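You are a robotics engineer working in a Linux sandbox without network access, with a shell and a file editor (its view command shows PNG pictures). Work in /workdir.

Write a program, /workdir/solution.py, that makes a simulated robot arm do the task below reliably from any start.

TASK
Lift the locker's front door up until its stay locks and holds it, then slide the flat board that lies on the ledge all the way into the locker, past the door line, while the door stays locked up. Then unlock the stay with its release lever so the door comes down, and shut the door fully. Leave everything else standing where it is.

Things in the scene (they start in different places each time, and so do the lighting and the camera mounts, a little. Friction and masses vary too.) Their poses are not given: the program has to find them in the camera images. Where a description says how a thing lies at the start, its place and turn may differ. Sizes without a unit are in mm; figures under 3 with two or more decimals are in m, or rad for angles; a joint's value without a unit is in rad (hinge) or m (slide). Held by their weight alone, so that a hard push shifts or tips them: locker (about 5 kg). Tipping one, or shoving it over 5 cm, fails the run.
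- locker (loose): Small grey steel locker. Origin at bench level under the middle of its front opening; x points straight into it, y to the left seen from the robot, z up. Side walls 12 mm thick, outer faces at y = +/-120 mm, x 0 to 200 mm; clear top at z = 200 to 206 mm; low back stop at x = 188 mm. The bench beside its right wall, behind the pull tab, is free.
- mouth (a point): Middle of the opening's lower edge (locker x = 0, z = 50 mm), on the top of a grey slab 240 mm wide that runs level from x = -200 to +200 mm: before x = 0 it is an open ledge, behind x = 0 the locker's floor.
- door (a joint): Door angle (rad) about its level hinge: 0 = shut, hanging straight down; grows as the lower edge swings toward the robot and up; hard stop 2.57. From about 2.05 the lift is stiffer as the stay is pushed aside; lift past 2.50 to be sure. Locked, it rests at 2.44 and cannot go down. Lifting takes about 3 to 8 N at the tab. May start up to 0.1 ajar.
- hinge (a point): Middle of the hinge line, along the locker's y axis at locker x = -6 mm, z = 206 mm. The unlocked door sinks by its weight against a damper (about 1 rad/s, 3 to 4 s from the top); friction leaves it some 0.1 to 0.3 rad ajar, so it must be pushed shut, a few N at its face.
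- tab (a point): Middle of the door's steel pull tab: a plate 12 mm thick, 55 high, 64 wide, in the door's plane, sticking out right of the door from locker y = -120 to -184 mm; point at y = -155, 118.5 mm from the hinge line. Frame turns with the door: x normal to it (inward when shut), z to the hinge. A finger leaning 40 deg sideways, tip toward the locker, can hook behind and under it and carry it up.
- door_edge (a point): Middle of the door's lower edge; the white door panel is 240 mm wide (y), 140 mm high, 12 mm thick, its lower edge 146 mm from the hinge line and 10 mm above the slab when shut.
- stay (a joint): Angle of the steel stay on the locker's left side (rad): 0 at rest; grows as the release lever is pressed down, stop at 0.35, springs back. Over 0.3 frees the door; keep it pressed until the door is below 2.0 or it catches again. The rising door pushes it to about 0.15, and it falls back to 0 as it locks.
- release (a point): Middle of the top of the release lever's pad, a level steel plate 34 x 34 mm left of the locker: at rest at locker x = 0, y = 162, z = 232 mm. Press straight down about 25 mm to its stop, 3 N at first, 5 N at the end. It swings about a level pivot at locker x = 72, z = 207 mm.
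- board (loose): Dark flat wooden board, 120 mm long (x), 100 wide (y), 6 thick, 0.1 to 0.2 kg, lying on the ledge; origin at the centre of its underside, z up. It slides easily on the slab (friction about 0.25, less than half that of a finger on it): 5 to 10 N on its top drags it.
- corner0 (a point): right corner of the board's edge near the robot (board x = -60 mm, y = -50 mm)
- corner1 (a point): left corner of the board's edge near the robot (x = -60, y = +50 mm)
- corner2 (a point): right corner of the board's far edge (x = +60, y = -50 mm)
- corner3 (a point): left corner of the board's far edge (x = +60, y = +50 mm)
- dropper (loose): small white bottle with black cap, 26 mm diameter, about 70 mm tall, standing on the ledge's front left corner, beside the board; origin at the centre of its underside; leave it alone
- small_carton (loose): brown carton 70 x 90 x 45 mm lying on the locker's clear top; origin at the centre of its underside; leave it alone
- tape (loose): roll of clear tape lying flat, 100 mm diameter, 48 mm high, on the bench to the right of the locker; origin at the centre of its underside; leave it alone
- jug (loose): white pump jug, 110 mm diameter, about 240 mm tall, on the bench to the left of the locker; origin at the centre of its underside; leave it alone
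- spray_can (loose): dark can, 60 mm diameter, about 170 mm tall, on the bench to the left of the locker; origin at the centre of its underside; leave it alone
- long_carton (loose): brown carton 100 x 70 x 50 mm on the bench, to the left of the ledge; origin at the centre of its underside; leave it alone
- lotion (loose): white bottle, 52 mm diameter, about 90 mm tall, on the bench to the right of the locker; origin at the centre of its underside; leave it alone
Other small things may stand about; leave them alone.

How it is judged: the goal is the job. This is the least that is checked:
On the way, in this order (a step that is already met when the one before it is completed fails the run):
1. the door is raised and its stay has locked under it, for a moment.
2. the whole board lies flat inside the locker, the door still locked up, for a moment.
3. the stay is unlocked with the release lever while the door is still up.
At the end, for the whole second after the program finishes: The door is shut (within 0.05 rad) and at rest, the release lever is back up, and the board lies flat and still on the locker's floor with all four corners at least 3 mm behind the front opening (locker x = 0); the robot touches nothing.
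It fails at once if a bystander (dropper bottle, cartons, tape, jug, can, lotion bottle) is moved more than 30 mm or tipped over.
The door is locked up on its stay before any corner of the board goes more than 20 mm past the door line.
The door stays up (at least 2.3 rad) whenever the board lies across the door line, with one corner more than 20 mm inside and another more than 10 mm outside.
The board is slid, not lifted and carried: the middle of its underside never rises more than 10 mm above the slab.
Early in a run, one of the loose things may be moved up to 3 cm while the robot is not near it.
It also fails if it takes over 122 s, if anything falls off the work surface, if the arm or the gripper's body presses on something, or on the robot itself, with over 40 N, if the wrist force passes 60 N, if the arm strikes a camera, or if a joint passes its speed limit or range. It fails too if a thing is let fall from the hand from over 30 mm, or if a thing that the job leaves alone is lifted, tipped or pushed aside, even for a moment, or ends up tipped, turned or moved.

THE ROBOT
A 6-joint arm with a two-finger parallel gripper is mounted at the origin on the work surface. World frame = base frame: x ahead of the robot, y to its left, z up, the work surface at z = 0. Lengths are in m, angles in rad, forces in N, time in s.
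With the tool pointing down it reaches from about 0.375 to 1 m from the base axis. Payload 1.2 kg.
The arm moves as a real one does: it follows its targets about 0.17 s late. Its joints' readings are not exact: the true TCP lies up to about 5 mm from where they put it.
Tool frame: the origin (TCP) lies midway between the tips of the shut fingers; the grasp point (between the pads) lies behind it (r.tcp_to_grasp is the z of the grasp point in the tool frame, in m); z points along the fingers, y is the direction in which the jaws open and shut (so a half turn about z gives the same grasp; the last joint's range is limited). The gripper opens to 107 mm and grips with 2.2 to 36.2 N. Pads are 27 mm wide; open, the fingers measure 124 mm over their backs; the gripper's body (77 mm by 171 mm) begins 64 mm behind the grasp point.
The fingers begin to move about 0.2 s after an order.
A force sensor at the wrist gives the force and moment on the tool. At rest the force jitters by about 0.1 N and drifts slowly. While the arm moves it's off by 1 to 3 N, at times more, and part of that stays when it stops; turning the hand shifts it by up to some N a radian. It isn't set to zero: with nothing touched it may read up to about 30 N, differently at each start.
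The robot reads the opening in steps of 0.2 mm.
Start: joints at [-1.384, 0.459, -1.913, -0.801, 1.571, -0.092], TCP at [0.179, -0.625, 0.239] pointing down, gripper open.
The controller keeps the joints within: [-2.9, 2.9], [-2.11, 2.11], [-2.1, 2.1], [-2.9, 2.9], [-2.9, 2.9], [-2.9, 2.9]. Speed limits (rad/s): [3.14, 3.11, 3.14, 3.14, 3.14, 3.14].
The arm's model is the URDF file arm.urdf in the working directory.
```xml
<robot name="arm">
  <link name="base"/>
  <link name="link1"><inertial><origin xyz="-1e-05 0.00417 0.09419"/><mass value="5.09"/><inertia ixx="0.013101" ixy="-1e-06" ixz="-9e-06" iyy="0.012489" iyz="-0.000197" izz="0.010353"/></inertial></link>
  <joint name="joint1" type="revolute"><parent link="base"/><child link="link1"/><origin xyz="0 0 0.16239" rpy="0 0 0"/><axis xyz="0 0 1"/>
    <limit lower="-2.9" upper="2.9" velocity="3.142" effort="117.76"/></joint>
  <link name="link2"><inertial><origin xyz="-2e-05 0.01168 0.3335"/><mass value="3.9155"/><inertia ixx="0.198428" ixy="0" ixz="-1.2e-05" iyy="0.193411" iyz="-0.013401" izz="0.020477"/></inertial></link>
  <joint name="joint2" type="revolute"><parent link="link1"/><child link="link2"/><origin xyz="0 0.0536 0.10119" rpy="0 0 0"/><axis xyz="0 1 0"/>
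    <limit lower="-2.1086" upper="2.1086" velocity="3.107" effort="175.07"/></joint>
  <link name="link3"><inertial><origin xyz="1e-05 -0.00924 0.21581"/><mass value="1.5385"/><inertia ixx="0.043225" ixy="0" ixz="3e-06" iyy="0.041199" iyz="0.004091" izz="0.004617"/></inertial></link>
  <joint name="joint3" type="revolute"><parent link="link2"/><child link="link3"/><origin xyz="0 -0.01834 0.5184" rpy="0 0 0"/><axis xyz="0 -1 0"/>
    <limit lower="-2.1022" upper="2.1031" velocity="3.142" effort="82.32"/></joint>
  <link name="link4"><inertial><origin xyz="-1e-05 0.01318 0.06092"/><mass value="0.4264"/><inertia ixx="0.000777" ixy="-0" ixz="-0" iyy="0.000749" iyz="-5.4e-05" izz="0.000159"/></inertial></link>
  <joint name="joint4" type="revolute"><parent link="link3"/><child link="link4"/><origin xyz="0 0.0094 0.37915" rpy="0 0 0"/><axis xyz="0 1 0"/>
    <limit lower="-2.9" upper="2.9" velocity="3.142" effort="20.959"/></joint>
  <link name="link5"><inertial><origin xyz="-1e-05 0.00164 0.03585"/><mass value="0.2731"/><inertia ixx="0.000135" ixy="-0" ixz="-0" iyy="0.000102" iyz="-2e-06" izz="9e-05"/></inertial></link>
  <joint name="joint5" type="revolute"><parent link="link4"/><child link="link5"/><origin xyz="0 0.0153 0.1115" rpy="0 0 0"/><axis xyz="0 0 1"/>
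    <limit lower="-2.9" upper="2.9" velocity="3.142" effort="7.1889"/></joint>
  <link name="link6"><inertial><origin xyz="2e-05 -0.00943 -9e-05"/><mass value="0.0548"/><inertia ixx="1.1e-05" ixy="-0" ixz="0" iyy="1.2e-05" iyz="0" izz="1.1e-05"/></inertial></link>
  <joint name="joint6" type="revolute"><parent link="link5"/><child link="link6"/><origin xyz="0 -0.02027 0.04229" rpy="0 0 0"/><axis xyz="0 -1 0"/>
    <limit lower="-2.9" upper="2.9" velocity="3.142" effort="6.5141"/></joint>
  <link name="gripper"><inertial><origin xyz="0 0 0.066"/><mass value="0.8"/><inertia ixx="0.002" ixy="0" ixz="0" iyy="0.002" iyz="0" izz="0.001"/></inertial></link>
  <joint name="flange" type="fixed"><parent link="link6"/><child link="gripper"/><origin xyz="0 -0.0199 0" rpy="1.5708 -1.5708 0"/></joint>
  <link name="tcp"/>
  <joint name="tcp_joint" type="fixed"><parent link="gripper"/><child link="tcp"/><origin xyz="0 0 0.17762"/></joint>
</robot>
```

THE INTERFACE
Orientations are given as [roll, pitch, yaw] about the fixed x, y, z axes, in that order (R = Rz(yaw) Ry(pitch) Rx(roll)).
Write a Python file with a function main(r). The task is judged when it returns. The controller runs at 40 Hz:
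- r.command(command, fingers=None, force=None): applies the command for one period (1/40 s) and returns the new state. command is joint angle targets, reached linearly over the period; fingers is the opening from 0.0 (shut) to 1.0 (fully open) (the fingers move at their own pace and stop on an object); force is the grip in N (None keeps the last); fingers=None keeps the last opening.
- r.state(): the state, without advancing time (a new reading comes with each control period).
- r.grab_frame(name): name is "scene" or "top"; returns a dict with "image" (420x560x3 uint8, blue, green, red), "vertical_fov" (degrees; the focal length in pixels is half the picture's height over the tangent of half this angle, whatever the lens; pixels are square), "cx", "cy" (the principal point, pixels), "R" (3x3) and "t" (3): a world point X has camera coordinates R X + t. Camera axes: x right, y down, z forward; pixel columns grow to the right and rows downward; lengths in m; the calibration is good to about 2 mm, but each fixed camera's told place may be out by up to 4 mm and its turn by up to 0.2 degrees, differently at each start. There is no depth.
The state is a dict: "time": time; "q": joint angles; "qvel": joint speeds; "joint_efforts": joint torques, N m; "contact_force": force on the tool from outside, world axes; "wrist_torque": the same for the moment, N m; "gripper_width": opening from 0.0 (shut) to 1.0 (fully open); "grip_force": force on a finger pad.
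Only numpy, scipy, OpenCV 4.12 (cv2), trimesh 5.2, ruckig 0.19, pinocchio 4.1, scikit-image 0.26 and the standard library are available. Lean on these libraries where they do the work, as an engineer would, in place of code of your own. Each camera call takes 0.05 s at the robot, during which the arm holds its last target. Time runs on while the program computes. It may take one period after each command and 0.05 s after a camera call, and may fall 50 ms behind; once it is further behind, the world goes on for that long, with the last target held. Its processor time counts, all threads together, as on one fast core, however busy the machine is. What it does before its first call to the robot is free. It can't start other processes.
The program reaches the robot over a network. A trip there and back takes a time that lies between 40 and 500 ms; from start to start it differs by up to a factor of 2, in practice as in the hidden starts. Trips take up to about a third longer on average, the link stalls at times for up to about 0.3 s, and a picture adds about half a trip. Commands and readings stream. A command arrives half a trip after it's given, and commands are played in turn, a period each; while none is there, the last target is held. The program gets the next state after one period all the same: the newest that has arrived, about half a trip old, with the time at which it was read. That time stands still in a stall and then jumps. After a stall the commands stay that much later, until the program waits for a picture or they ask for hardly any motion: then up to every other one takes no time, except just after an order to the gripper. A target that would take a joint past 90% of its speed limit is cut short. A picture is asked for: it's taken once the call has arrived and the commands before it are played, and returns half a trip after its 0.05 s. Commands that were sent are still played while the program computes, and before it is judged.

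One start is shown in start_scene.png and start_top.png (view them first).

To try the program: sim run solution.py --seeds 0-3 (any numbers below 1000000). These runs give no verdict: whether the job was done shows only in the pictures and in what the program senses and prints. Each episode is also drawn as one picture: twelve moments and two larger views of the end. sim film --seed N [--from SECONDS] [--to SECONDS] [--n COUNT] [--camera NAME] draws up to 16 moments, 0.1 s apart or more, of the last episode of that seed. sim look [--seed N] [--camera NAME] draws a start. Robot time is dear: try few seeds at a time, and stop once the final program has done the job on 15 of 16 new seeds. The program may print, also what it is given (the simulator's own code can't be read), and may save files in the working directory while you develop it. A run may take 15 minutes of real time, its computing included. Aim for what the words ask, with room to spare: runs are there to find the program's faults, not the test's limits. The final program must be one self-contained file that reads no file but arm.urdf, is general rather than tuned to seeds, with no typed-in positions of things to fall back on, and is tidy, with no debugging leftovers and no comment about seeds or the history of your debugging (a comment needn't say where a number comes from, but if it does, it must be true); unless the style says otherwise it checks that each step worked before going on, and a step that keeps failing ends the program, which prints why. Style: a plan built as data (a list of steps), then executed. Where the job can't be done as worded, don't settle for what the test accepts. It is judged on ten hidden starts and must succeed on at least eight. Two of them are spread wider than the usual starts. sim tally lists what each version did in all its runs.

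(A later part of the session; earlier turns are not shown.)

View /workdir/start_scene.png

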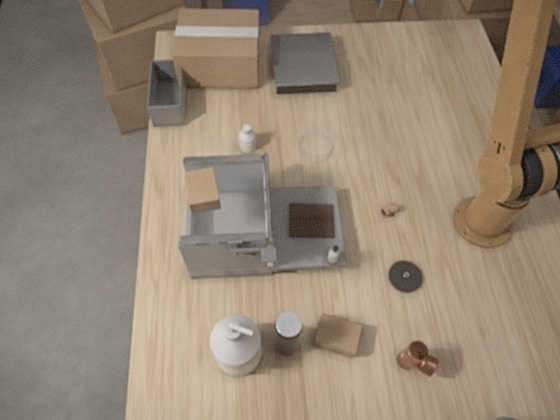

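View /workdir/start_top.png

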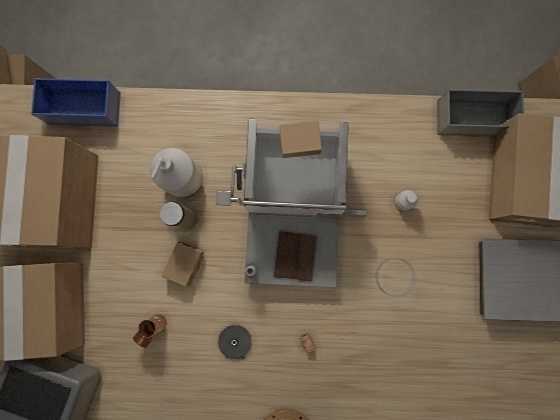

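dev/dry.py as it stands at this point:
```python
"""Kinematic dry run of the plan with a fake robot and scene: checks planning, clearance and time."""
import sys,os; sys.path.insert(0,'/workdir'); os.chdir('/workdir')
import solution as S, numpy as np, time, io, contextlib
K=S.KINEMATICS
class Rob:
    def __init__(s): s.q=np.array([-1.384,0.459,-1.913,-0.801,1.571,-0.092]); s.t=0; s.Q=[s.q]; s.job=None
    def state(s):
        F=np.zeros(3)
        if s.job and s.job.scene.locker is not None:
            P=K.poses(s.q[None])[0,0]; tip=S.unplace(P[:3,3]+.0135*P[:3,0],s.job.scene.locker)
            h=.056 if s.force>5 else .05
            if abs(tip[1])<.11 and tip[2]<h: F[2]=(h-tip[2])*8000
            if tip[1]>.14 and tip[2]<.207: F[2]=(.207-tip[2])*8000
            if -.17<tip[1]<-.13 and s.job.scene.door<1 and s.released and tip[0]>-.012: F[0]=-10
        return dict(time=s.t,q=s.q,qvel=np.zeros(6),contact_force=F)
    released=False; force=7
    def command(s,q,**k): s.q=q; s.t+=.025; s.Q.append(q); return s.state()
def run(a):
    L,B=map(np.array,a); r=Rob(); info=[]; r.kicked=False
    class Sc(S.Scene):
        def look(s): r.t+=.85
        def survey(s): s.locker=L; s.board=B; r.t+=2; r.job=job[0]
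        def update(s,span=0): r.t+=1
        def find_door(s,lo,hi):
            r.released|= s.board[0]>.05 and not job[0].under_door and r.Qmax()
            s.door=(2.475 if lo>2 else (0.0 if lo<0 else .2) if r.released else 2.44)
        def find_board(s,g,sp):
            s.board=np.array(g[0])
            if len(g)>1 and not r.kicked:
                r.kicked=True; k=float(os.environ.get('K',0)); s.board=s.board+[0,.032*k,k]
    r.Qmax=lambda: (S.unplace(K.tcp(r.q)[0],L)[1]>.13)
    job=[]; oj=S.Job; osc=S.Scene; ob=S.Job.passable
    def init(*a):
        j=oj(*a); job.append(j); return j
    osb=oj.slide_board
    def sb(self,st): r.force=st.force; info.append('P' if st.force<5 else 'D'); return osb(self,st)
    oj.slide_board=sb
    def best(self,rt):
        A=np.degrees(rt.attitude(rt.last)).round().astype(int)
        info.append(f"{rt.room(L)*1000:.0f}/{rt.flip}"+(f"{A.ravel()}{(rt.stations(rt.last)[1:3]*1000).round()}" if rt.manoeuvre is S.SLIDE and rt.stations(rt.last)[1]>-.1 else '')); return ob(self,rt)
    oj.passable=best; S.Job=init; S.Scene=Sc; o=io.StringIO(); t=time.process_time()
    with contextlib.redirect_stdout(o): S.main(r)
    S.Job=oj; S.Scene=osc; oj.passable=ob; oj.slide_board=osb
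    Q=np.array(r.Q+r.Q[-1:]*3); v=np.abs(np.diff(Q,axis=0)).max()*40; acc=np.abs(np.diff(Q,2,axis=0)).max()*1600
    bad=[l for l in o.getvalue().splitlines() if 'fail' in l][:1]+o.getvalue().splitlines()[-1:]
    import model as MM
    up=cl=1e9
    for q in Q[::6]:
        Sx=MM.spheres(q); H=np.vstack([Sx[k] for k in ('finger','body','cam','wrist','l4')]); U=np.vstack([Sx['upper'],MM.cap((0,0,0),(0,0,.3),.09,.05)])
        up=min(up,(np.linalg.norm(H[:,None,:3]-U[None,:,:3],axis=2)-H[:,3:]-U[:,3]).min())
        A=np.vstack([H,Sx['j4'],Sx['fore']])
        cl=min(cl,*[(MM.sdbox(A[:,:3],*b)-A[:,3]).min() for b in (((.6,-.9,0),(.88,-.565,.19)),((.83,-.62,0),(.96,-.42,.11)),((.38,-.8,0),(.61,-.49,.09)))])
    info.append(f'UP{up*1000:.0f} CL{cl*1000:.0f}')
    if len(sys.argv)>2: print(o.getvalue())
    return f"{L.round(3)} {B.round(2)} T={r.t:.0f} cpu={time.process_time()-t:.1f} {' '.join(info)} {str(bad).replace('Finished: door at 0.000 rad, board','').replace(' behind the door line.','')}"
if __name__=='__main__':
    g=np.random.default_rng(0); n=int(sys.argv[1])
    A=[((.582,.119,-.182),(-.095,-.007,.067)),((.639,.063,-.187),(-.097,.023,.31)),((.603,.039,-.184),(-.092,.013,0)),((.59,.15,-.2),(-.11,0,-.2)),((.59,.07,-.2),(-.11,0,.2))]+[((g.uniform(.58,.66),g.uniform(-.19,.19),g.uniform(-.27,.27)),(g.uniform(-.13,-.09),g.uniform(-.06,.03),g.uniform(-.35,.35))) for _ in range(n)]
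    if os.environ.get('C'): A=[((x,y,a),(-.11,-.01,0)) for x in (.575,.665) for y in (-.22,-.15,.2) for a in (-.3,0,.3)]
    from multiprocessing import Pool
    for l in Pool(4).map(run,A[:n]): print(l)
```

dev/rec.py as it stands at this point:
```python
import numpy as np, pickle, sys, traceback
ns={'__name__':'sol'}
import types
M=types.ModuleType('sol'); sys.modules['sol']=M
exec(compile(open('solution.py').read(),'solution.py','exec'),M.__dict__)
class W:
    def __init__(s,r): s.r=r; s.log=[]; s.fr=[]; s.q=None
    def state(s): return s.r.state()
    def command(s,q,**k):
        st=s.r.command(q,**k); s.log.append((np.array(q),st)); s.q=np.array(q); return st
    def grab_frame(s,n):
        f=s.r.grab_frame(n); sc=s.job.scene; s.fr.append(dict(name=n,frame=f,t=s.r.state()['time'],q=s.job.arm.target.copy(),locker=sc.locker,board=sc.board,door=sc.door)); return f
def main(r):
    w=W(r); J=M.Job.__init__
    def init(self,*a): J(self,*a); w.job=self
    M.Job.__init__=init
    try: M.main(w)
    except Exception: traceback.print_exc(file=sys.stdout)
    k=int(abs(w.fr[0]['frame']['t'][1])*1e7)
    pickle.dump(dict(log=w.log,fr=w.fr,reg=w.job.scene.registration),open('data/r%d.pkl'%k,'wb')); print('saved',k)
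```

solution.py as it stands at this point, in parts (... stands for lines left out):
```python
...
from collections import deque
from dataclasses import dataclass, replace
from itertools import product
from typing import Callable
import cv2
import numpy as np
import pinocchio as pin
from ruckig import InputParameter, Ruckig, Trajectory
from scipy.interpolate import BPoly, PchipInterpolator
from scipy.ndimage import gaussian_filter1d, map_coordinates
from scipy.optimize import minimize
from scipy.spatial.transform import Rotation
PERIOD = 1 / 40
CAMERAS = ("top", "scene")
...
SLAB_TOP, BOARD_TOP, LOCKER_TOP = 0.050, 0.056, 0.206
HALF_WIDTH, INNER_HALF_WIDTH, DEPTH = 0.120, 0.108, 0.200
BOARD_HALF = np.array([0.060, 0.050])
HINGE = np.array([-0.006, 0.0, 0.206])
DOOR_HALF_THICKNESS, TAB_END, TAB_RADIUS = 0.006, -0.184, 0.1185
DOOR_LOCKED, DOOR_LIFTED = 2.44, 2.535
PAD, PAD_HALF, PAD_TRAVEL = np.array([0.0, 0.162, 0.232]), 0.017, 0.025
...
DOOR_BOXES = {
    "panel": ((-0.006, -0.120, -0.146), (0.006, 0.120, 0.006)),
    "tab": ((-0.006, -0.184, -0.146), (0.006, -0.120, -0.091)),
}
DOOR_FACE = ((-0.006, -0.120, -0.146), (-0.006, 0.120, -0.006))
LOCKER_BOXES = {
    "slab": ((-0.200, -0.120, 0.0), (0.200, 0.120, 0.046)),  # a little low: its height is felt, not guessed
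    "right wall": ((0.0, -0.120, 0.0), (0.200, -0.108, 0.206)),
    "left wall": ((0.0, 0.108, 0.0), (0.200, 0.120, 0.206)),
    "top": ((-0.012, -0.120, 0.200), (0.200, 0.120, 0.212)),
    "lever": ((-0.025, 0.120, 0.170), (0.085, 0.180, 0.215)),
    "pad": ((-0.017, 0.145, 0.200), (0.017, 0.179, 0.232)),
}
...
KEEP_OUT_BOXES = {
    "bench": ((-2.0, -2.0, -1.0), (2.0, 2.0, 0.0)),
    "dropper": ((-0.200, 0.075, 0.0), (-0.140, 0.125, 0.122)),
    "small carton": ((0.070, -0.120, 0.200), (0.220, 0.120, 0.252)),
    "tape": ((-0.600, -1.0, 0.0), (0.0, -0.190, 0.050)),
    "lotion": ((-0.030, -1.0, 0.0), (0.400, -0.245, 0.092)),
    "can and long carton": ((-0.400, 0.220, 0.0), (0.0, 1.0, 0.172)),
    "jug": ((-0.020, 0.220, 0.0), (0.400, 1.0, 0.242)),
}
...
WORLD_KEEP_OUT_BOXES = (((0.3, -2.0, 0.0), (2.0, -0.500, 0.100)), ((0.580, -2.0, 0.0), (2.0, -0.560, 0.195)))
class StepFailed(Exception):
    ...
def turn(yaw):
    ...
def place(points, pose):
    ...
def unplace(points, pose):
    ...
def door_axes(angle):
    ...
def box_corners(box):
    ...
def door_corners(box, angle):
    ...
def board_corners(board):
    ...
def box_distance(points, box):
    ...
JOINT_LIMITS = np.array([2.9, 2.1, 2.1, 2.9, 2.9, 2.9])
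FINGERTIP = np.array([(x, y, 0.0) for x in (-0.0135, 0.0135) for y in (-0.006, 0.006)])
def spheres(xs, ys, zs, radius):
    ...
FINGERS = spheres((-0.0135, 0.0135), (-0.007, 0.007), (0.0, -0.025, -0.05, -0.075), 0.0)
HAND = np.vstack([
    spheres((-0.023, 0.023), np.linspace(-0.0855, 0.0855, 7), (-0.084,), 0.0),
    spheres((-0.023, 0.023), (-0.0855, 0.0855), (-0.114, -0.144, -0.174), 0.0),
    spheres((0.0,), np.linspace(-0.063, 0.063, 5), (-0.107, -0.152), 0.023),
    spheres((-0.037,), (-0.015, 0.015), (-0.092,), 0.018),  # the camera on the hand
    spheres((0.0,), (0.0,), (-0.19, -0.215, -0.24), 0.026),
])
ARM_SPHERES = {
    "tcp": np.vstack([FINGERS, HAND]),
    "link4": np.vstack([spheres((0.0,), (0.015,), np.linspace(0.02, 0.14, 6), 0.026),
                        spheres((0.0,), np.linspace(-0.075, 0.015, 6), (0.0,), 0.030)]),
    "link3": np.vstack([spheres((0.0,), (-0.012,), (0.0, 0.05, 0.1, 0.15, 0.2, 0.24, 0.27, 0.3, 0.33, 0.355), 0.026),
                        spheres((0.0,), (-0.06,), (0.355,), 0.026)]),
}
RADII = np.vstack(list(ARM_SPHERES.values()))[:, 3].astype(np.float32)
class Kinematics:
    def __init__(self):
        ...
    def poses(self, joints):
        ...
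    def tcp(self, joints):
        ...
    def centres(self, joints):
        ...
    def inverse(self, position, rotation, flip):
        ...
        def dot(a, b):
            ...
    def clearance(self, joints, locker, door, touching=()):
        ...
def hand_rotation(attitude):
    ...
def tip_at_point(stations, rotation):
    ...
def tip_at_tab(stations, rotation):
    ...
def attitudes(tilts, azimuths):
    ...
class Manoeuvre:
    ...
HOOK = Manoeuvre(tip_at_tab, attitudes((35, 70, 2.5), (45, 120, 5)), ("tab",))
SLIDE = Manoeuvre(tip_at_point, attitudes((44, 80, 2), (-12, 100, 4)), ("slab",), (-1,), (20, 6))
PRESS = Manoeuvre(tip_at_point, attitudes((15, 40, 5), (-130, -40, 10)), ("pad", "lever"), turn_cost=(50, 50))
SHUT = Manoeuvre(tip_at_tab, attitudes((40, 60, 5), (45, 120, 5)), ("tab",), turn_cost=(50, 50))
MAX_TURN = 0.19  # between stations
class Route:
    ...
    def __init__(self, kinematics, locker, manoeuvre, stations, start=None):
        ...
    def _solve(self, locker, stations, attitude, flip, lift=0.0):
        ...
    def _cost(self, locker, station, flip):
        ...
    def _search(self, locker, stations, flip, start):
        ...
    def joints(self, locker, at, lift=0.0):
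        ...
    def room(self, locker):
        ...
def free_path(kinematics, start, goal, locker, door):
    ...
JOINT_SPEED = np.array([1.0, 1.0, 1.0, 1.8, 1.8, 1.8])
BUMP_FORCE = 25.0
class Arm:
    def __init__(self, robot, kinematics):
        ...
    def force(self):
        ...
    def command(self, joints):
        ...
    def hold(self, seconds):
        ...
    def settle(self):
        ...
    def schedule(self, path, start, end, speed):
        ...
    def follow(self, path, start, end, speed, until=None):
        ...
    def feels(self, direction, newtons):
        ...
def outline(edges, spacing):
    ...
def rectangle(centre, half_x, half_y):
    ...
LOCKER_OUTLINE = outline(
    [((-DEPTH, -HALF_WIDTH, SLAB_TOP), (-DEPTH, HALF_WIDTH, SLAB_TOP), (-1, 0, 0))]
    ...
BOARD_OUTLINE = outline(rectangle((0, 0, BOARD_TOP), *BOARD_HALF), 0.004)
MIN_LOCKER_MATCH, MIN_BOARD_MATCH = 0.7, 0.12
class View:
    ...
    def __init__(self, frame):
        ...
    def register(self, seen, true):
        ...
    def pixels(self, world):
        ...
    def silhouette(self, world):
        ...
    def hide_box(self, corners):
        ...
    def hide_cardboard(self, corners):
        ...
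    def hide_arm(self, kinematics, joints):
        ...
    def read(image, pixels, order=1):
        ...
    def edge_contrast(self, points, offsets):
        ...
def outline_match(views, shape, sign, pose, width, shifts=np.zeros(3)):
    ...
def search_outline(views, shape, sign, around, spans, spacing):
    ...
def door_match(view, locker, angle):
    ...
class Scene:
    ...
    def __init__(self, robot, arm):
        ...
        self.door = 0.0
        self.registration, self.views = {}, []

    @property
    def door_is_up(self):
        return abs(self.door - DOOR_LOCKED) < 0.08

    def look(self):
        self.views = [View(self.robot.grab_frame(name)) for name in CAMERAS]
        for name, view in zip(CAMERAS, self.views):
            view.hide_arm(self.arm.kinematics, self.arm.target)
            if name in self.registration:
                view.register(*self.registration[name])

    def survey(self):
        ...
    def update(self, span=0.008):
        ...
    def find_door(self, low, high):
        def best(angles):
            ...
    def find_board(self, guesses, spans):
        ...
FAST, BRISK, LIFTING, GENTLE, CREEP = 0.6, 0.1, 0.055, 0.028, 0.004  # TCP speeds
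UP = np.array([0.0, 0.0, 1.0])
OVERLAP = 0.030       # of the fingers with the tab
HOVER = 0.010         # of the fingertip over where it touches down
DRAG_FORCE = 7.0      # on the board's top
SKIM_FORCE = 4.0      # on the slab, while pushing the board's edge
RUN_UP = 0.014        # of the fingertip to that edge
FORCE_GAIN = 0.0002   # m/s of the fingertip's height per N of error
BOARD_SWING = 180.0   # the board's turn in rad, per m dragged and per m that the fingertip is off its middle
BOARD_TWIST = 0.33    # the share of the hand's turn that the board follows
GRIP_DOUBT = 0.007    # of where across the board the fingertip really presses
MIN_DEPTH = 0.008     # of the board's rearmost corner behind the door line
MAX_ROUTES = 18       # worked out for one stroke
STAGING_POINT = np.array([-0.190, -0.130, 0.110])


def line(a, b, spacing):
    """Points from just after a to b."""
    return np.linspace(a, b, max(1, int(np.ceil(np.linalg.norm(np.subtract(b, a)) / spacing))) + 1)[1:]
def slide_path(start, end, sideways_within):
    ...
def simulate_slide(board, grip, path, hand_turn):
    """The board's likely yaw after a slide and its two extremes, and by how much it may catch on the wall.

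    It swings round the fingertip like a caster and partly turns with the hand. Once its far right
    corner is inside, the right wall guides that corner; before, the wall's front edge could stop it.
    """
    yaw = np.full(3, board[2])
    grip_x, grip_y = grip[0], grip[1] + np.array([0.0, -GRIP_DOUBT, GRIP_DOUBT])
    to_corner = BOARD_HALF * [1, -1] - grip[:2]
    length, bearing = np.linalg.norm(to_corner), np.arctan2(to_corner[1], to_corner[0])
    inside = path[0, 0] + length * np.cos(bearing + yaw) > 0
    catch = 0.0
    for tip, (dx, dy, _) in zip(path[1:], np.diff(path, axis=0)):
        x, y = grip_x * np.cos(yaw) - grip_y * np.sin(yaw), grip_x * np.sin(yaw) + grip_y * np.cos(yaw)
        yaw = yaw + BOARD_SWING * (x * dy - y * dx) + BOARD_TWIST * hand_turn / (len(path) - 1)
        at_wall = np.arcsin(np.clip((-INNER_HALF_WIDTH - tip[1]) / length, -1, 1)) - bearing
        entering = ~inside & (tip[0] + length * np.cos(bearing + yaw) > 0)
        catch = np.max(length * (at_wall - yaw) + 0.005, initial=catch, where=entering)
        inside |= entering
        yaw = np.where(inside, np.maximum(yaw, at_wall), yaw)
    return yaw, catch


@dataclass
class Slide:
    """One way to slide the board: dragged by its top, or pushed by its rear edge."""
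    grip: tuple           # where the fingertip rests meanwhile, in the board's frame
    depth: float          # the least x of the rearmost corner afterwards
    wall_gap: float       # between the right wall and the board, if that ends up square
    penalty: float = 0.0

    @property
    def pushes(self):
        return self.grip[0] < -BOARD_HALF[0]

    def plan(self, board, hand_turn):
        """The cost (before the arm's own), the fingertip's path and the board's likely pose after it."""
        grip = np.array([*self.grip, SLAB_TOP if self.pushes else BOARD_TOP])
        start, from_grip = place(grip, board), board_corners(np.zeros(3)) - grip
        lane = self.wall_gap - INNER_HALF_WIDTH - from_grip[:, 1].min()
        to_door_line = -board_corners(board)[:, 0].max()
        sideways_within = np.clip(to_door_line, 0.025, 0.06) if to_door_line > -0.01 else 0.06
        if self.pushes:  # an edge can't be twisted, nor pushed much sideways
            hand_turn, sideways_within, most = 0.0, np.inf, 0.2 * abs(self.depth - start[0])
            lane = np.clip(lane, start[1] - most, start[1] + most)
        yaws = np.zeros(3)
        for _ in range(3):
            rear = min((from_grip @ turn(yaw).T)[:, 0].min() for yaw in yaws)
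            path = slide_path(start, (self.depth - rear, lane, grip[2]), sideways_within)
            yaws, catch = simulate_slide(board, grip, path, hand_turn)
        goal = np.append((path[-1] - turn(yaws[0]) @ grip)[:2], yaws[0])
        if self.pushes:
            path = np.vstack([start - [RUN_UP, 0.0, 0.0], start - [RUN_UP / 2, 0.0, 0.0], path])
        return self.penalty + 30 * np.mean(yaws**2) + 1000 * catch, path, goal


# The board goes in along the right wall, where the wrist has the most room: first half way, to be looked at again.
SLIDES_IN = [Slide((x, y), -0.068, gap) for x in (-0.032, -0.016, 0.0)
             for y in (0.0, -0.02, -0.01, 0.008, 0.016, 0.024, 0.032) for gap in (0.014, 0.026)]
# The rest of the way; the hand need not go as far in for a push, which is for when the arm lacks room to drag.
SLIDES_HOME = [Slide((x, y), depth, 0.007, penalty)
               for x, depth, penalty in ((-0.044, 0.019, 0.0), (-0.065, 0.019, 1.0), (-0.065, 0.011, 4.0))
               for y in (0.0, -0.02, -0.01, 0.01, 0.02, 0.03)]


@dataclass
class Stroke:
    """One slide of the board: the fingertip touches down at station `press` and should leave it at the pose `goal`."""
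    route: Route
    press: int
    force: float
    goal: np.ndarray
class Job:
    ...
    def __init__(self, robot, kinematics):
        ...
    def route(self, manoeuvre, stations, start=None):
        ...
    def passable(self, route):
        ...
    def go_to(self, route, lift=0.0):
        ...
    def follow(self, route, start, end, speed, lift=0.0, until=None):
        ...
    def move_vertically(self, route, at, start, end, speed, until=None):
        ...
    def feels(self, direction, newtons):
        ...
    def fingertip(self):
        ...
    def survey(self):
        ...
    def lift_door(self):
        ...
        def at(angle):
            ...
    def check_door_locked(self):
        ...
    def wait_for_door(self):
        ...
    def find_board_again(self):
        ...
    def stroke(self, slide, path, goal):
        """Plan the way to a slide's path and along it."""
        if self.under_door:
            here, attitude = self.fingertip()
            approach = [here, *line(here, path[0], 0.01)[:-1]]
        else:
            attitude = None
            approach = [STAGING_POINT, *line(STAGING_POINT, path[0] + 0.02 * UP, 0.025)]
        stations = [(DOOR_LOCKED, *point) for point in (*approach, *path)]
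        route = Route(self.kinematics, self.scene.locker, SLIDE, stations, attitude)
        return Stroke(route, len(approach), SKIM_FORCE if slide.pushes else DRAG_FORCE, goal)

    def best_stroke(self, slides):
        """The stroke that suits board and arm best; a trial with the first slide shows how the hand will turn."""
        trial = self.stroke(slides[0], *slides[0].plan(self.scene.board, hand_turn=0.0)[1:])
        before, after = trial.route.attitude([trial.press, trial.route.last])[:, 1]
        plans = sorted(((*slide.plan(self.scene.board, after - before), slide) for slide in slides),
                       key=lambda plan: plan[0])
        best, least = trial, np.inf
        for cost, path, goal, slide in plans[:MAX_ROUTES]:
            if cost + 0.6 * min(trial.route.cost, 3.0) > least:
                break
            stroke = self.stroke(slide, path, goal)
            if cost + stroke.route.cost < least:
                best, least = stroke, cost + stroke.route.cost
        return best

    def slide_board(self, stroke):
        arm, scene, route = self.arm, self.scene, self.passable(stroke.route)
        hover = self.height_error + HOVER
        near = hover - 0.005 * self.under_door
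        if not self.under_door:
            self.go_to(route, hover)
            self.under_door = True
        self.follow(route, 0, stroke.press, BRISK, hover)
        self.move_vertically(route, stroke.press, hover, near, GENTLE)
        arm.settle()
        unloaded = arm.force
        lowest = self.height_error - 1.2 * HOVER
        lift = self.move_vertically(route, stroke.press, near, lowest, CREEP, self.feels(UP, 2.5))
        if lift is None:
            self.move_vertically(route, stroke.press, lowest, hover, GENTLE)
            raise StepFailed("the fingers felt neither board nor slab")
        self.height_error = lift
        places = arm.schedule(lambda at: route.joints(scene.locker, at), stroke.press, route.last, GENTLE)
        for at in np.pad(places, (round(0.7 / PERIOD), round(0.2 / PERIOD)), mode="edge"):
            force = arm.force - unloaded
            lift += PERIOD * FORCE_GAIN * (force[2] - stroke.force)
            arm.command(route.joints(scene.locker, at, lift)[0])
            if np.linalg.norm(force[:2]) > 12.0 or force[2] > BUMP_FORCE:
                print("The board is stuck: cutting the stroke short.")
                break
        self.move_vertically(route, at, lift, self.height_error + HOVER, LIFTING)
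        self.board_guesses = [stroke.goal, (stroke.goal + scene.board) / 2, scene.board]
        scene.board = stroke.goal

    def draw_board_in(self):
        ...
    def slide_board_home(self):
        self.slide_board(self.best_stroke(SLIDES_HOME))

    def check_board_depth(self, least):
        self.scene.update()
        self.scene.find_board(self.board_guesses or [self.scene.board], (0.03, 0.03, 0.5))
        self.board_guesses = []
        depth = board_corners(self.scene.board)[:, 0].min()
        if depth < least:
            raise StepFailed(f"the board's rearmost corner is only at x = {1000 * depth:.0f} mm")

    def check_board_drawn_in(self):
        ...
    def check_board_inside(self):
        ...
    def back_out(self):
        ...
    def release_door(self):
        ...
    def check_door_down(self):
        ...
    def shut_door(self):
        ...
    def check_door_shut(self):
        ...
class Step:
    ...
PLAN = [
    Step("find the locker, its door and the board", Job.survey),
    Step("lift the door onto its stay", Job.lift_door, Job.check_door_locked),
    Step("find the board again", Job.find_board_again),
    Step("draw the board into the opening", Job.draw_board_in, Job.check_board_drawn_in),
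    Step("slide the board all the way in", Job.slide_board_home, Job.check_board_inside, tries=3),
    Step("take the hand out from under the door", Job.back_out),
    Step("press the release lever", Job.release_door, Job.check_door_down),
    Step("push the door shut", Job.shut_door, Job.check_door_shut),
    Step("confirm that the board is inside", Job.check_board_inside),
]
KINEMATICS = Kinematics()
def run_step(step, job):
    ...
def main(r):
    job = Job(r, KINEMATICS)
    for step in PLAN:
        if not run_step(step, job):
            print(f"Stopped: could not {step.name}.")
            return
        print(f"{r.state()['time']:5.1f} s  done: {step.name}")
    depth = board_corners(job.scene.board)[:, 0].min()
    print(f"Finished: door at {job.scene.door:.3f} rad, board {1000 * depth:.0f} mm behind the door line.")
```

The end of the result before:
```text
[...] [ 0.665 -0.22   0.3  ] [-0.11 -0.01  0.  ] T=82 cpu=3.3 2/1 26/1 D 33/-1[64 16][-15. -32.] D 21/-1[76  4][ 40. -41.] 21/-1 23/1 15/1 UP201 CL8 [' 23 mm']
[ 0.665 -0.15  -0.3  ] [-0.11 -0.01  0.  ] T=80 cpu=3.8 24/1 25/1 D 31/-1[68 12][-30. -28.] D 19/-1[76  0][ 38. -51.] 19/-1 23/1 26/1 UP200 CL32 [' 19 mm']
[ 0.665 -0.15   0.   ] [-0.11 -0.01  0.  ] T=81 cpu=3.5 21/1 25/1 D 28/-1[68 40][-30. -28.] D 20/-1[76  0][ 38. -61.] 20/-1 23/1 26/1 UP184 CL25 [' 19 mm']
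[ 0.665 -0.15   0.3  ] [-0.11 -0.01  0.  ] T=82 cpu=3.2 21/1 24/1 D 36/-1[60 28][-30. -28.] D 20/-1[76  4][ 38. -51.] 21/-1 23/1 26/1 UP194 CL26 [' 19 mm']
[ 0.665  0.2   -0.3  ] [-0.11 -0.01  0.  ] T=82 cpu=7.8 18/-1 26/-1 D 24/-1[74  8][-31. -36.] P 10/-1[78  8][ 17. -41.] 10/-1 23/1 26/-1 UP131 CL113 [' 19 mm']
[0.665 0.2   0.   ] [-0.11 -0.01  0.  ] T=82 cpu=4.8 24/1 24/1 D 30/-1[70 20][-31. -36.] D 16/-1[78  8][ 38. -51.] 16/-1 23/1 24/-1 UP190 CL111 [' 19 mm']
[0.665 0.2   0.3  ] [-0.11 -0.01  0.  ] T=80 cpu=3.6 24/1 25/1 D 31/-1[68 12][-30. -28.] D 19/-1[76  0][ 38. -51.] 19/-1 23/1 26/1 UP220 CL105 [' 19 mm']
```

```bash
cd /workdir && python - <<'EOF'
s=open('solution.py').read()
def rep(a,b):
    global s
    assert s.count(a)==1,a
    s=s.replace(a,b)
rep('''               for y in (0.0, -0.02, -0.01, 0.01, 0.02, 0.03)]
''','''               for y in (0.0, -0.02, -0.01, 0.01, 0.02, 0.03)]
# With still less room the board is first squared short of the door line, so that the last push is a short one.
SLIDES_SQUARE = [Slide((-0.044, y), -0.025, 0.004, 8.0) for y in (0.0, -0.02, -0.01, 0.01, 0.02, 0.03)]
''')
rep('''        self.slide_board(self.best_stroke(SLIDES_HOME))
''','''        far_out = self.scene.board_depth < -0.04
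        self.slide_board(self.best_stroke(SLIDES_HOME + SLIDES_SQUARE if far_out else SLIDES_HOME))
''')
rep('''    def look(self):
''','''    @property
    def board_depth(self):
        """How far the board's rearmost corner is behind the door line."""
        return board_corners(self.board)[:, 0].min()

    def look(self):
''')
rep('''        depth = board_corners(self.scene.board)[:, 0].min()
        if depth < least:
            raise StepFailed(f"the board's rearmost corner is only at x = {1000 * depth:.0f} mm")
''','''        if self.scene.board_depth < least:
            raise StepFailed(f"the board's rearmost corner is only at x = {1000 * self.scene.board_depth:.0f} mm")
''')
rep('''    depth = board_corners(job.scene.board)[:, 0].min()
    print(f"Finished: door at {job.scene.door:.3f} rad, board {1000 * depth:.0f} mm behind the door line.")''','''    print(f"Finished: door at {job.scene.door:.3f} rad, board {1000 * job.scene.board_depth:.0f} mm behind the door line.")''')
rep("MAX_ROUTES = 18 ","MAX_ROUTES = 24 ")
open('solution.py','w').write(s)
s=open('dev/dry.py').read()
s=s.replace("    from multi","    if os.environ.get('T'): A=[(l,(-.1,-.01,.05)) for l in ((.582,.119,-.182),(.603,.039,-.184),(.59,.15,-.2),(.59,.07,-.2),(.604,-.029,-.255),(.575,.2,-.3),(.575,.2,0),(.575,.1,-.3),(.57,.0,-.25),(.62,.17,-.25),(.614,.039,-.19),(.56,.1,-.1))]\n    from multi")
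s=s.replace("bad=[l for l in o.getvalue().splitlines() if 'fail' in l][:1]+","bad=")
open('dev/dry.py','w').write(s)
EOF
export OMP_NUM_THREADS=1; T=1 python dev/dry.py 12; echo; T=1 K=.35 python dev/dry.py 12
```

```text
[ 0.582  0.119 -0.182] [-0.1  -0.01  0.05] T=88 cpu=9.0 13/-1 29/-1 D 19/-1[76 60][-31. -36.] D 17/-1[70 52][ -3. -64.] P 7/-1[74 52][  9. -51.] 7/-1 23/1 26/-1 UP101 CL103 [' 13 mm']
[ 0.603  0.039 -0.184] [-0.1  -0.01  0.05] T=89 cpu=8.2 23/1 22/1 D 22/-1[74 56][-32. -36.] D 20/-1[70 52][ -7. -54.] P 11/-1[78 44][ 19. -61.] 11/-1 23/1 26/-1 UP117 CL104 [' 23 mm']
[ 0.59  0.15 -0.2 ] [-0.1  -0.01  0.05] T=90 cpu=10.9 14/-1 28/-1 D 15/-1[78 64][-31. -36.] D 15/-1[70 56][ -5. -64.] P 5/-1[78 48][ 13. -61.] 4/-1 23/1 26/-1 UP100 CL107 [' 14 mm']
[ 0.59  0.07 -0.2 ] [-0.1  -0.01  0.05] T=90 cpu=9.2 20/1 19/1 D 20/-1[76 60][-32. -36.] D 20/-1[70 52][ -7. -54.] P 9/-1[78 44][ 21. -61.] 9/-1 23/1 26/-1 UP107 CL102 [' 23 mm']
[ 0.604 -0.029 -0.255] [-0.1  -0.01  0.05] T=90 cpu=9.7 24/1 22/1 D 21/-1[76 52][-14. -44.] D 21/-1[72 48][ -7. -54.] P 10/-1[78 44][ 20. -61.] 10/-1 23/1 25/-1 UP120 CL84 [' 23 mm']
[ 0.575  0.2   -0.3  ] [-0.1  -0.01  0.05] T=46 cpu=16.4 18/-1 25/-1 D 9/-1[72 60][ -3. -54.] D -0/-1[76 60][  8. -44.] P -6/-1[68 52][ 20. -38.] P -6/-1[68 52][ 20. -38.] UP83 CL121 ['Stopped: could not slide the board all the way in.']
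[0.575 0.2   0.   ] [-0.1  -0.01  0.05] T=91 cpu=11.0 20/1 20/1 D 20/-1[76 60][-32. -36.] D 20/-1[70 52][ -7. -54.] P 9/-1[80 44][ 22. -61.] 9/-1 23/1 26/-1 UP113 CL108 [' 23 mm']
[ 0.575  0.1   -0.3  ] [-0.1  -0.01  0.05] T=88 cpu=10.6 14/-1 28/-1 D 15/-1[72 60][-25. -44.] D 9/-1[72 56][  1. -54.] P 4/-1[78 56][ 11. -41.] 4/-1 23/1 26/-1 UP84 CL95 [' 13 mm']
[ 0.57  0.   -0.25] [-0.1  -0.01  0.05] T=90 cpu=9.2 20/1 20/1 D 21/-1[74 52][-16. -44.] D 21/-1[72 48][ -5. -54.] P 9/-1[80 48][ 17. -51.] 9/-1 23/1 24/-1 UP103 CL67 [' 21 mm']
[ 0.62  0.17 -0.25] [-0.1  -0.01  0.05] T=90 cpu=14.7 16/-1 27/-1 D 14/-1[80 64][-33. -36.] D 12/-1[66 56][ -8. -74.] P 4/-1[78 48][  9. -61.] 1/-1 23/1 26/-1 UP112 CL94 [' 14 mm']
[ 0.614  0.039 -0.19 ] [-0.1  -0.01  0.05] T=90 cpu=10.4 24/1 22/1 D 22/-1[74 56][-32. -36.] D 22/-1[68 48][ -7. -64.] P 11/-1[78 44][ 19. -61.] 11/-1 23/1 26/-1 UP122 CL103 [' 23 mm']
[ 0.56  0.1  -0.1 ] [-0.1  -0.01  0.05] T=90 cpu=9.0 20/1 19/1 D 22/-1[74 56][-32. -36.] D 19/-1[68 48][ -4. -54.] P 14/-1[76 48][  9. -51.] 14/-1 23/1 26/-1 UP102 CL99 [' 13 mm']

[ 0.582  0.119 -0.182] [-0.1  -0.01  0.05] T=89 cpu=8.5 13/-1 29/-1 D 19/-1[76 60][-31. -36.] D 10/-1[78 56][  4. -44.] P 3/-1[80 52][ 14. -35.] 3/-1 23/1 26/-1 UP101 CL103 [' 12 mm']
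[ 0.603  0.039 -0.184] [-0.1  -0.01  0.05] T=90 cpu=8.4 23/1 22/1 D 22/-1[74 56][-32. -36.] D 16/-1[76 52][  0. -44.] P 3/-1[80 40][ 21. -41.] 4/-1 23/1 26/-1 UP117 CL104 [' 22 mm']
[ 0.59  0.15 -0.2 ] [-0.1  -0.01  0.05] T=90 cpu=11.4 14/-1 28/-1 D 15/-1[78 64][-31. -36.] D 10/-1[78 56][  3. -44.] P 2/-1[80 52][ 18. -44.] 2/-1 23/1 26/-1 UP100 CL107 [' 13 mm']
[ 0.59  0.07 -0.2 ] [-0.1  -0.01  0.05] T=90 cpu=8.7 20/1 19/1 D 20/-1[76 60][-32. -36.] D 13/-1[78 52][  6. -44.] P 3/-1[80 52][ 17. -37.] 3/-1 23/1 26/-1 UP107 CL102 [' 12 mm']
[ 0.604 -0.029 -0.255] [-0.1  -0.01  0.05] T=90 cpu=9.1 24/1 22/1 D 21/-1[76 52][-14. -44.] D 15/-1[76 52][  2. -44.] D 8/-1[80 24][ 43. -51.] 8/-1 23/1 25/-1 UP120 CL84 [' 21 mm']
[ 0.575  0.2   -0.3  ] [-0.1  -0.01  0.05] T=46 cpu=15.9 18/-1 25/-1 D 9/-1[72 60][ -3. -54.] D -1/-1[76 60][  8. -34.] P -8/-1[60 44][ 25. -38.] P -8/-1[60 44][ 25. -38.] UP83 CL121 ['Stopped: could not slide the board all the way in.']
[0.575 0.2   0.   ] [-0.1  -0.01  0.05] T=91 cpu=9.6 20/1 20/1 D 20/-1[76 60][-32. -36.] D 12/-1[80 52][  2. -44.] P -1/-1[80 40][ 23. -41.] 0/-1 23/1 26/-1 UP113 CL108 [' 22 mm']
[ 0.575  0.1   -0.3  ] [-0.1  -0.01  0.05] T=88 cpu=10.4 14/-1 28/-1 D 15/-1[72 60][-25. -44.] D 4/-1[78 56][ 10. -44.] P -4/-1[78 56][ 17. -31.] -4/-1 23/1 26/-1 UP84 CL95 [' 12 mm']
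[ 0.57  0.   -0.25] [-0.1  -0.01  0.05] T=90 cpu=7.7 20/1 20/1 D 21/-1[74 52][-16. -44.] D 13/-1[78 52][  6. -44.] P 7/-1[80 48][ 17. -37.] 7/-1 23/1 24/-1 UP103 CL67 [' 12 mm']
[ 0.62  0.17 -0.25] [-0.1  -0.01  0.05] T=91 cpu=13.0 16/-1 27/-1 D 14/-1[80 64][-33. -36.] D 10/-1[76 60][ -3. -44.] P 5/-1[80 44][ 19. -61.] 0/-1 23/1 26/-1 UP112 CL94 [' 14 mm']
[ 0.614  0.039 -0.19 ] [-0.1  -0.01  0.05] T=89 cpu=8.7 24/1 22/1 D 22/-1[74 56][-32. -36.] D 16/-1[76 52][  0. -44.] D 11/-1[80 24][ 39. -51.] 10/-1 23/1 26/-1 UP122 CL103 [' 22 mm']
[ 0.56  0.1  -0.1 ] [-0.1  -0.01  0.05] T=90 cpu=7.8 20/1 19/1 D 22/-1[74 56][-32. -36.] D 13/-1[78 52][  5. -44.] P 5/-1[80 52][ 15. -36.] 5/-1 23/1 26/-1 UP102 CL99 [' 12 mm']
```

```bash
cd /workdir && python - <<'EOF'
s=open('solution.py').read()
def rep(a,b):
    global s
    assert s.count(a)==1,a
    s=s.replace(a,b)
rep('''        far_out = self.scene.board_depth < -0.04
        self.slide_board(self.best_stroke(SLIDES_HOME + SLIDES_SQUARE if far_out else SLIDES_HOME))
''','''        far_out = self.scene.board_depth < -0.04
        stroke = self.best_stroke(SLIDES_HOME + SLIDES_SQUARE if far_out else SLIDES_HOME)
        if stroke.slide in SLIDES_SQUARE:
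            self.slide_board(stroke)
            self.check_board_drawn_in()
            stroke = self.best_stroke(SLIDES_HOME)
        self.slide_board(stroke)
''')
rep('''    route: Route
    press: int
    force: float
''','''    slide: Slide
    route: Route
    press: int
''')
rep('''        route = Route(self.kinematics, self.scene.locker, SLIDE, stations, attitude)
        return Stroke(route, len(approach), SKIM_FORCE if slide.pushes else DRAG_FORCE, goal)
''','''        return Stroke(slide, Route(self.kinematics, self.scene.locker, SLIDE, stations, attitude), len(approach), goal)
''')
rep("force[2] - stroke.force","force[2] - (SKIM_FORCE if stroke.slide.pushes else DRAG_FORCE)")
rep('''            if cost + stroke.route.cost < least:
                best, least = stroke, cost + stroke.route.cost
''','''            cost += stroke.route.cost + 500 * max(0.005 - stroke.route.room(self.scene.locker), 0.0)
            if cost < least:
                best, least = stroke, cost
''')
rep('''    print(f"Finished: door at {job.scene.door:.3f} rad, board {1000 * job.scene.board_depth:.0f} mm behind the door line.")''','''    scene = job.scene
    print(f"Finished: door at {scene.door:.3f} rad, board {1000 * scene.board_depth:.0f} mm behind the door line.")''')
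open('solution.py','w').write(s)
s=open('dev/dry.py').read()
s=s.replace("r.force=st.force; info.append('P' if st.force<5 else 'D')","r.force=4 if st.slide.pushes else 7; info.append('P' if st.slide.pushes else 'D')")
open('dev/dry.py','w').write(s)
s=open('dev/rec.py').read()
s=s.replace("    try: M.main","""    SB=M.Job.slide_board
    def sb(self,st):
        print('   board',(self.scene.board*[1000,1000,1]).round(2),st.slide,'goal',(st.goal*[1000,1000,1]).round(2),'att',np.degrees(st.route.attitude([st.press,st.route.last])).round().ravel(),'room',round(1000*st.route.room(self.scene.locker)),'t',r.state()['time']); SB(self,st); print('   h',self.height_error)
    M.Job.slide_board=sb
    try: M.main""").replace("    k=int","    print(w.job.scene.locker,w.job.scene.board)\n    k=int")
open('dev/rec.py','w').write(s)
EOF
export OMP_NUM_THREADS=1; T=1 K=.35 python dev/dry.py 12; sim run dev/rec.py --seeds 100
```

```text
[ 0.582  0.119 -0.182] [-0.1  -0.01  0.05] T=89 cpu=8.2 13/-1 29/-1 D 19/-1[76 60][-31. -36.] D 10/-1[78 56][  4. -44.] P 3/-1[80 52][ 14. -35.] 3/-1 23/1 26/-1 UP101 CL103 [' 12 mm']
[ 0.603  0.039 -0.184] [-0.1  -0.01  0.05] T=89 cpu=8.1 23/1 22/1 D 22/-1[74 56][-32. -36.] D 16/-1[76 52][  0. -44.] P 9/-1[80 48][ 13. -42.] 9/-1 23/1 26/-1 UP117 CL104 [' 13 mm']
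[ 0.59  0.15 -0.2 ] [-0.1  -0.01  0.05] T=90 cpu=10.8 14/-1 28/-1 D 15/-1[78 64][-31. -36.] D 10/-1[78 56][  3. -44.] P 2/-1[80 52][ 18. -44.] 2/-1 23/1 26/-1 UP100 CL107 [' 13 mm']
[ 0.59  0.07 -0.2 ] [-0.1  -0.01  0.05] T=90 cpu=9.2 20/1 19/1 D 20/-1[76 60][-32. -36.] D 13/-1[78 52][  6. -44.] P 3/-1[80 52][ 17. -37.] 3/-1 23/1 26/-1 UP107 CL102 [' 12 mm']
[ 0.604 -0.029 -0.255] [-0.1  -0.01  0.05] T=90 cpu=9.1 24/1 22/1 D 21/-1[76 52][-14. -44.] D 15/-1[76 52][  2. -44.] D 8/-1[80 24][ 43. -51.] 8/-1 23/1 25/-1 UP120 CL84 [' 21 mm']
[ 0.575  0.2   -0.3  ] [-0.1  -0.01  0.05] T=46 cpu=17.8 18/-1 25/-1 D 9/-1[72 60][ -3. -54.] D -1/-1[76 60][  8. -34.] P -8/-1[60 44][ 25. -38.] P -8/-1[60 44][ 25. -38.] P -8/-1[60 44][ 25. -38.] UP83 CL121 ['Stopped: could not slide the board all the way in.']
[0.575 0.2   0.   ] [-0.1  -0.01  0.05] T=91 cpu=10.3 20/1 20/1 D 20/-1[76 60][-32. -36.] D 12/-1[80 52][  2. -44.] P 7/-1[80 40][ 22. -53.] 7/-1 23/1 26/-1 UP113 CL108 [' 13 mm']
[ 0.575  0.1   -0.3  ] [-0.1  -0.01  0.05] T=88 cpu=10.1 14/-1 28/-1 D 15/-1[72 60][-25. -44.] D 4/-1[78 56][ 10. -44.] P -4/-1[78 56][ 17. -31.] -4/-1 23/1 26/-1 UP84 CL95 [' 12 mm']
[ 0.57  0.   -0.25] [-0.1  -0.01  0.05] T=90 cpu=7.1 20/1 20/1 D 21/-1[74 52][-16. -44.] D 13/-1[78 52][  6. -44.] P 7/-1[80 48][ 17. -37.] 7/-1 23/1 24/-1 UP103 CL67 [' 12 mm']
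[ 0.62  0.17 -0.25] [-0.1  -0.01  0.05] T=91 cpu=12.3 16/-1 27/-1 D 14/-1[80 64][-33. -36.] D 10/-1[76 60][ -3. -44.] P 5/-1[80 44][ 19. -61.] 0/-1 23/1 26/-1 UP112 CL94 [' 14 mm']
[ 0.614  0.039 -0.19 ] [-0.1  -0.01  0.05] T=89 cpu=7.4 24/1 22/1 D 22/-1[74 56][-32. -36.] D 16/-1[76 52][  0. -44.] D 11/-1[80 24][ 39. -51.] 10/-1 23/1 26/-1 UP122 CL103 [' 22 mm']
[ 0.56  0.1  -0.1 ] [-0.1  -0.01  0.05] T=90 cpu=7.1 20/1 19/1 D 22/-1[74 56][-32. -36.] D 13/-1[78 52][  5. -44.] P 5/-1[80 52][ 15. -36.] 5/-1 23/1 26/-1 UP102 CL99 [' 12 mm']
seed 100: ran (83.03 s, 12.65 s of it while the program computed)
  peaks (forces smoothed over 0.04 s; joint_speed as a share of its limit): {'wrist_N': 16.92, 'joint_speed': 0.57}
  printed:
      1.2 s  done: find the locker, its door and the board
     20.4 s  done: lift the door onto its stay
     21.2 s  done: find the board again
       board [-96.13  -5.15   0.11] Slide(grip=(-0.032, 0.008), depth=-0.068, wall_gap=0.014, penalty=0.0) goal [  3.51 -39.48   0.14] att [64. 83. 76. 60.] room 18 t 25.075
       h 0.0009944415444965464
     39.9 s  done: draw the board into the opening
       board [ -0.38 -29.98   0.39] Slide(grip=(-0.044, 0.01), depth=-0.025, wall_gap=0.004, penalty=8.0) goal [ 50.4  -38.33   0.35] att [75. 62. 80. 56.] room 10 t 41.9083
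       h 0.001380748090098938
       board [ 47.91 -31.92   0.46] Slide(grip=(-0.065, 0.02), depth=0.011, wall_gap=0.007, penalty=4.0) goal [ 88.69 -25.56   0.47] att [72. 59. 80. 52.] room -1 t 53.0333
       h 0.0015677568641319114
    Try 1 of 3 to slide the board all the way in failed: the board's rearmost corner is only at x = 5 mm.
       board [ 82.81 -23.98   0.56] Slide(grip=(-0.065, 0.02), depth=0.011, wall_gap=0.007, penalty=4.0) goal [ 88.5  -22.5    0.57] att [79. 54. 80. 48.] room 0 t 64.2083
       h 0.0016551167523803163
    Try 2 of 3 to slide the board all the way in failed: the board's rearmost corner is only at x = 6 mm.
       board [ 83.11 -22.91   0.55] Slide(grip=(-0.065, 0.01), depth=0.011, wall_gap=0.007, penalty=4.0) goal [ 87.98 -20.79   0.55] att [78. 52. 80. 48.] room -2 t 73.6083
       h 0.0017424766406285987
    Try 3 of 3 to slide the board all the way in failed: the board's rearmost corner is only at x = 8 mm.
    Stopped: could not slide the board all the way in.
    [ 0.58249738  0.11869788 -0.18420241] [ 0.08493162 -0.02249611  0.54621871]
    saved 6024674
seed 100 drawn, picture: /workdir/pics/film_35_100.png
1 run
```

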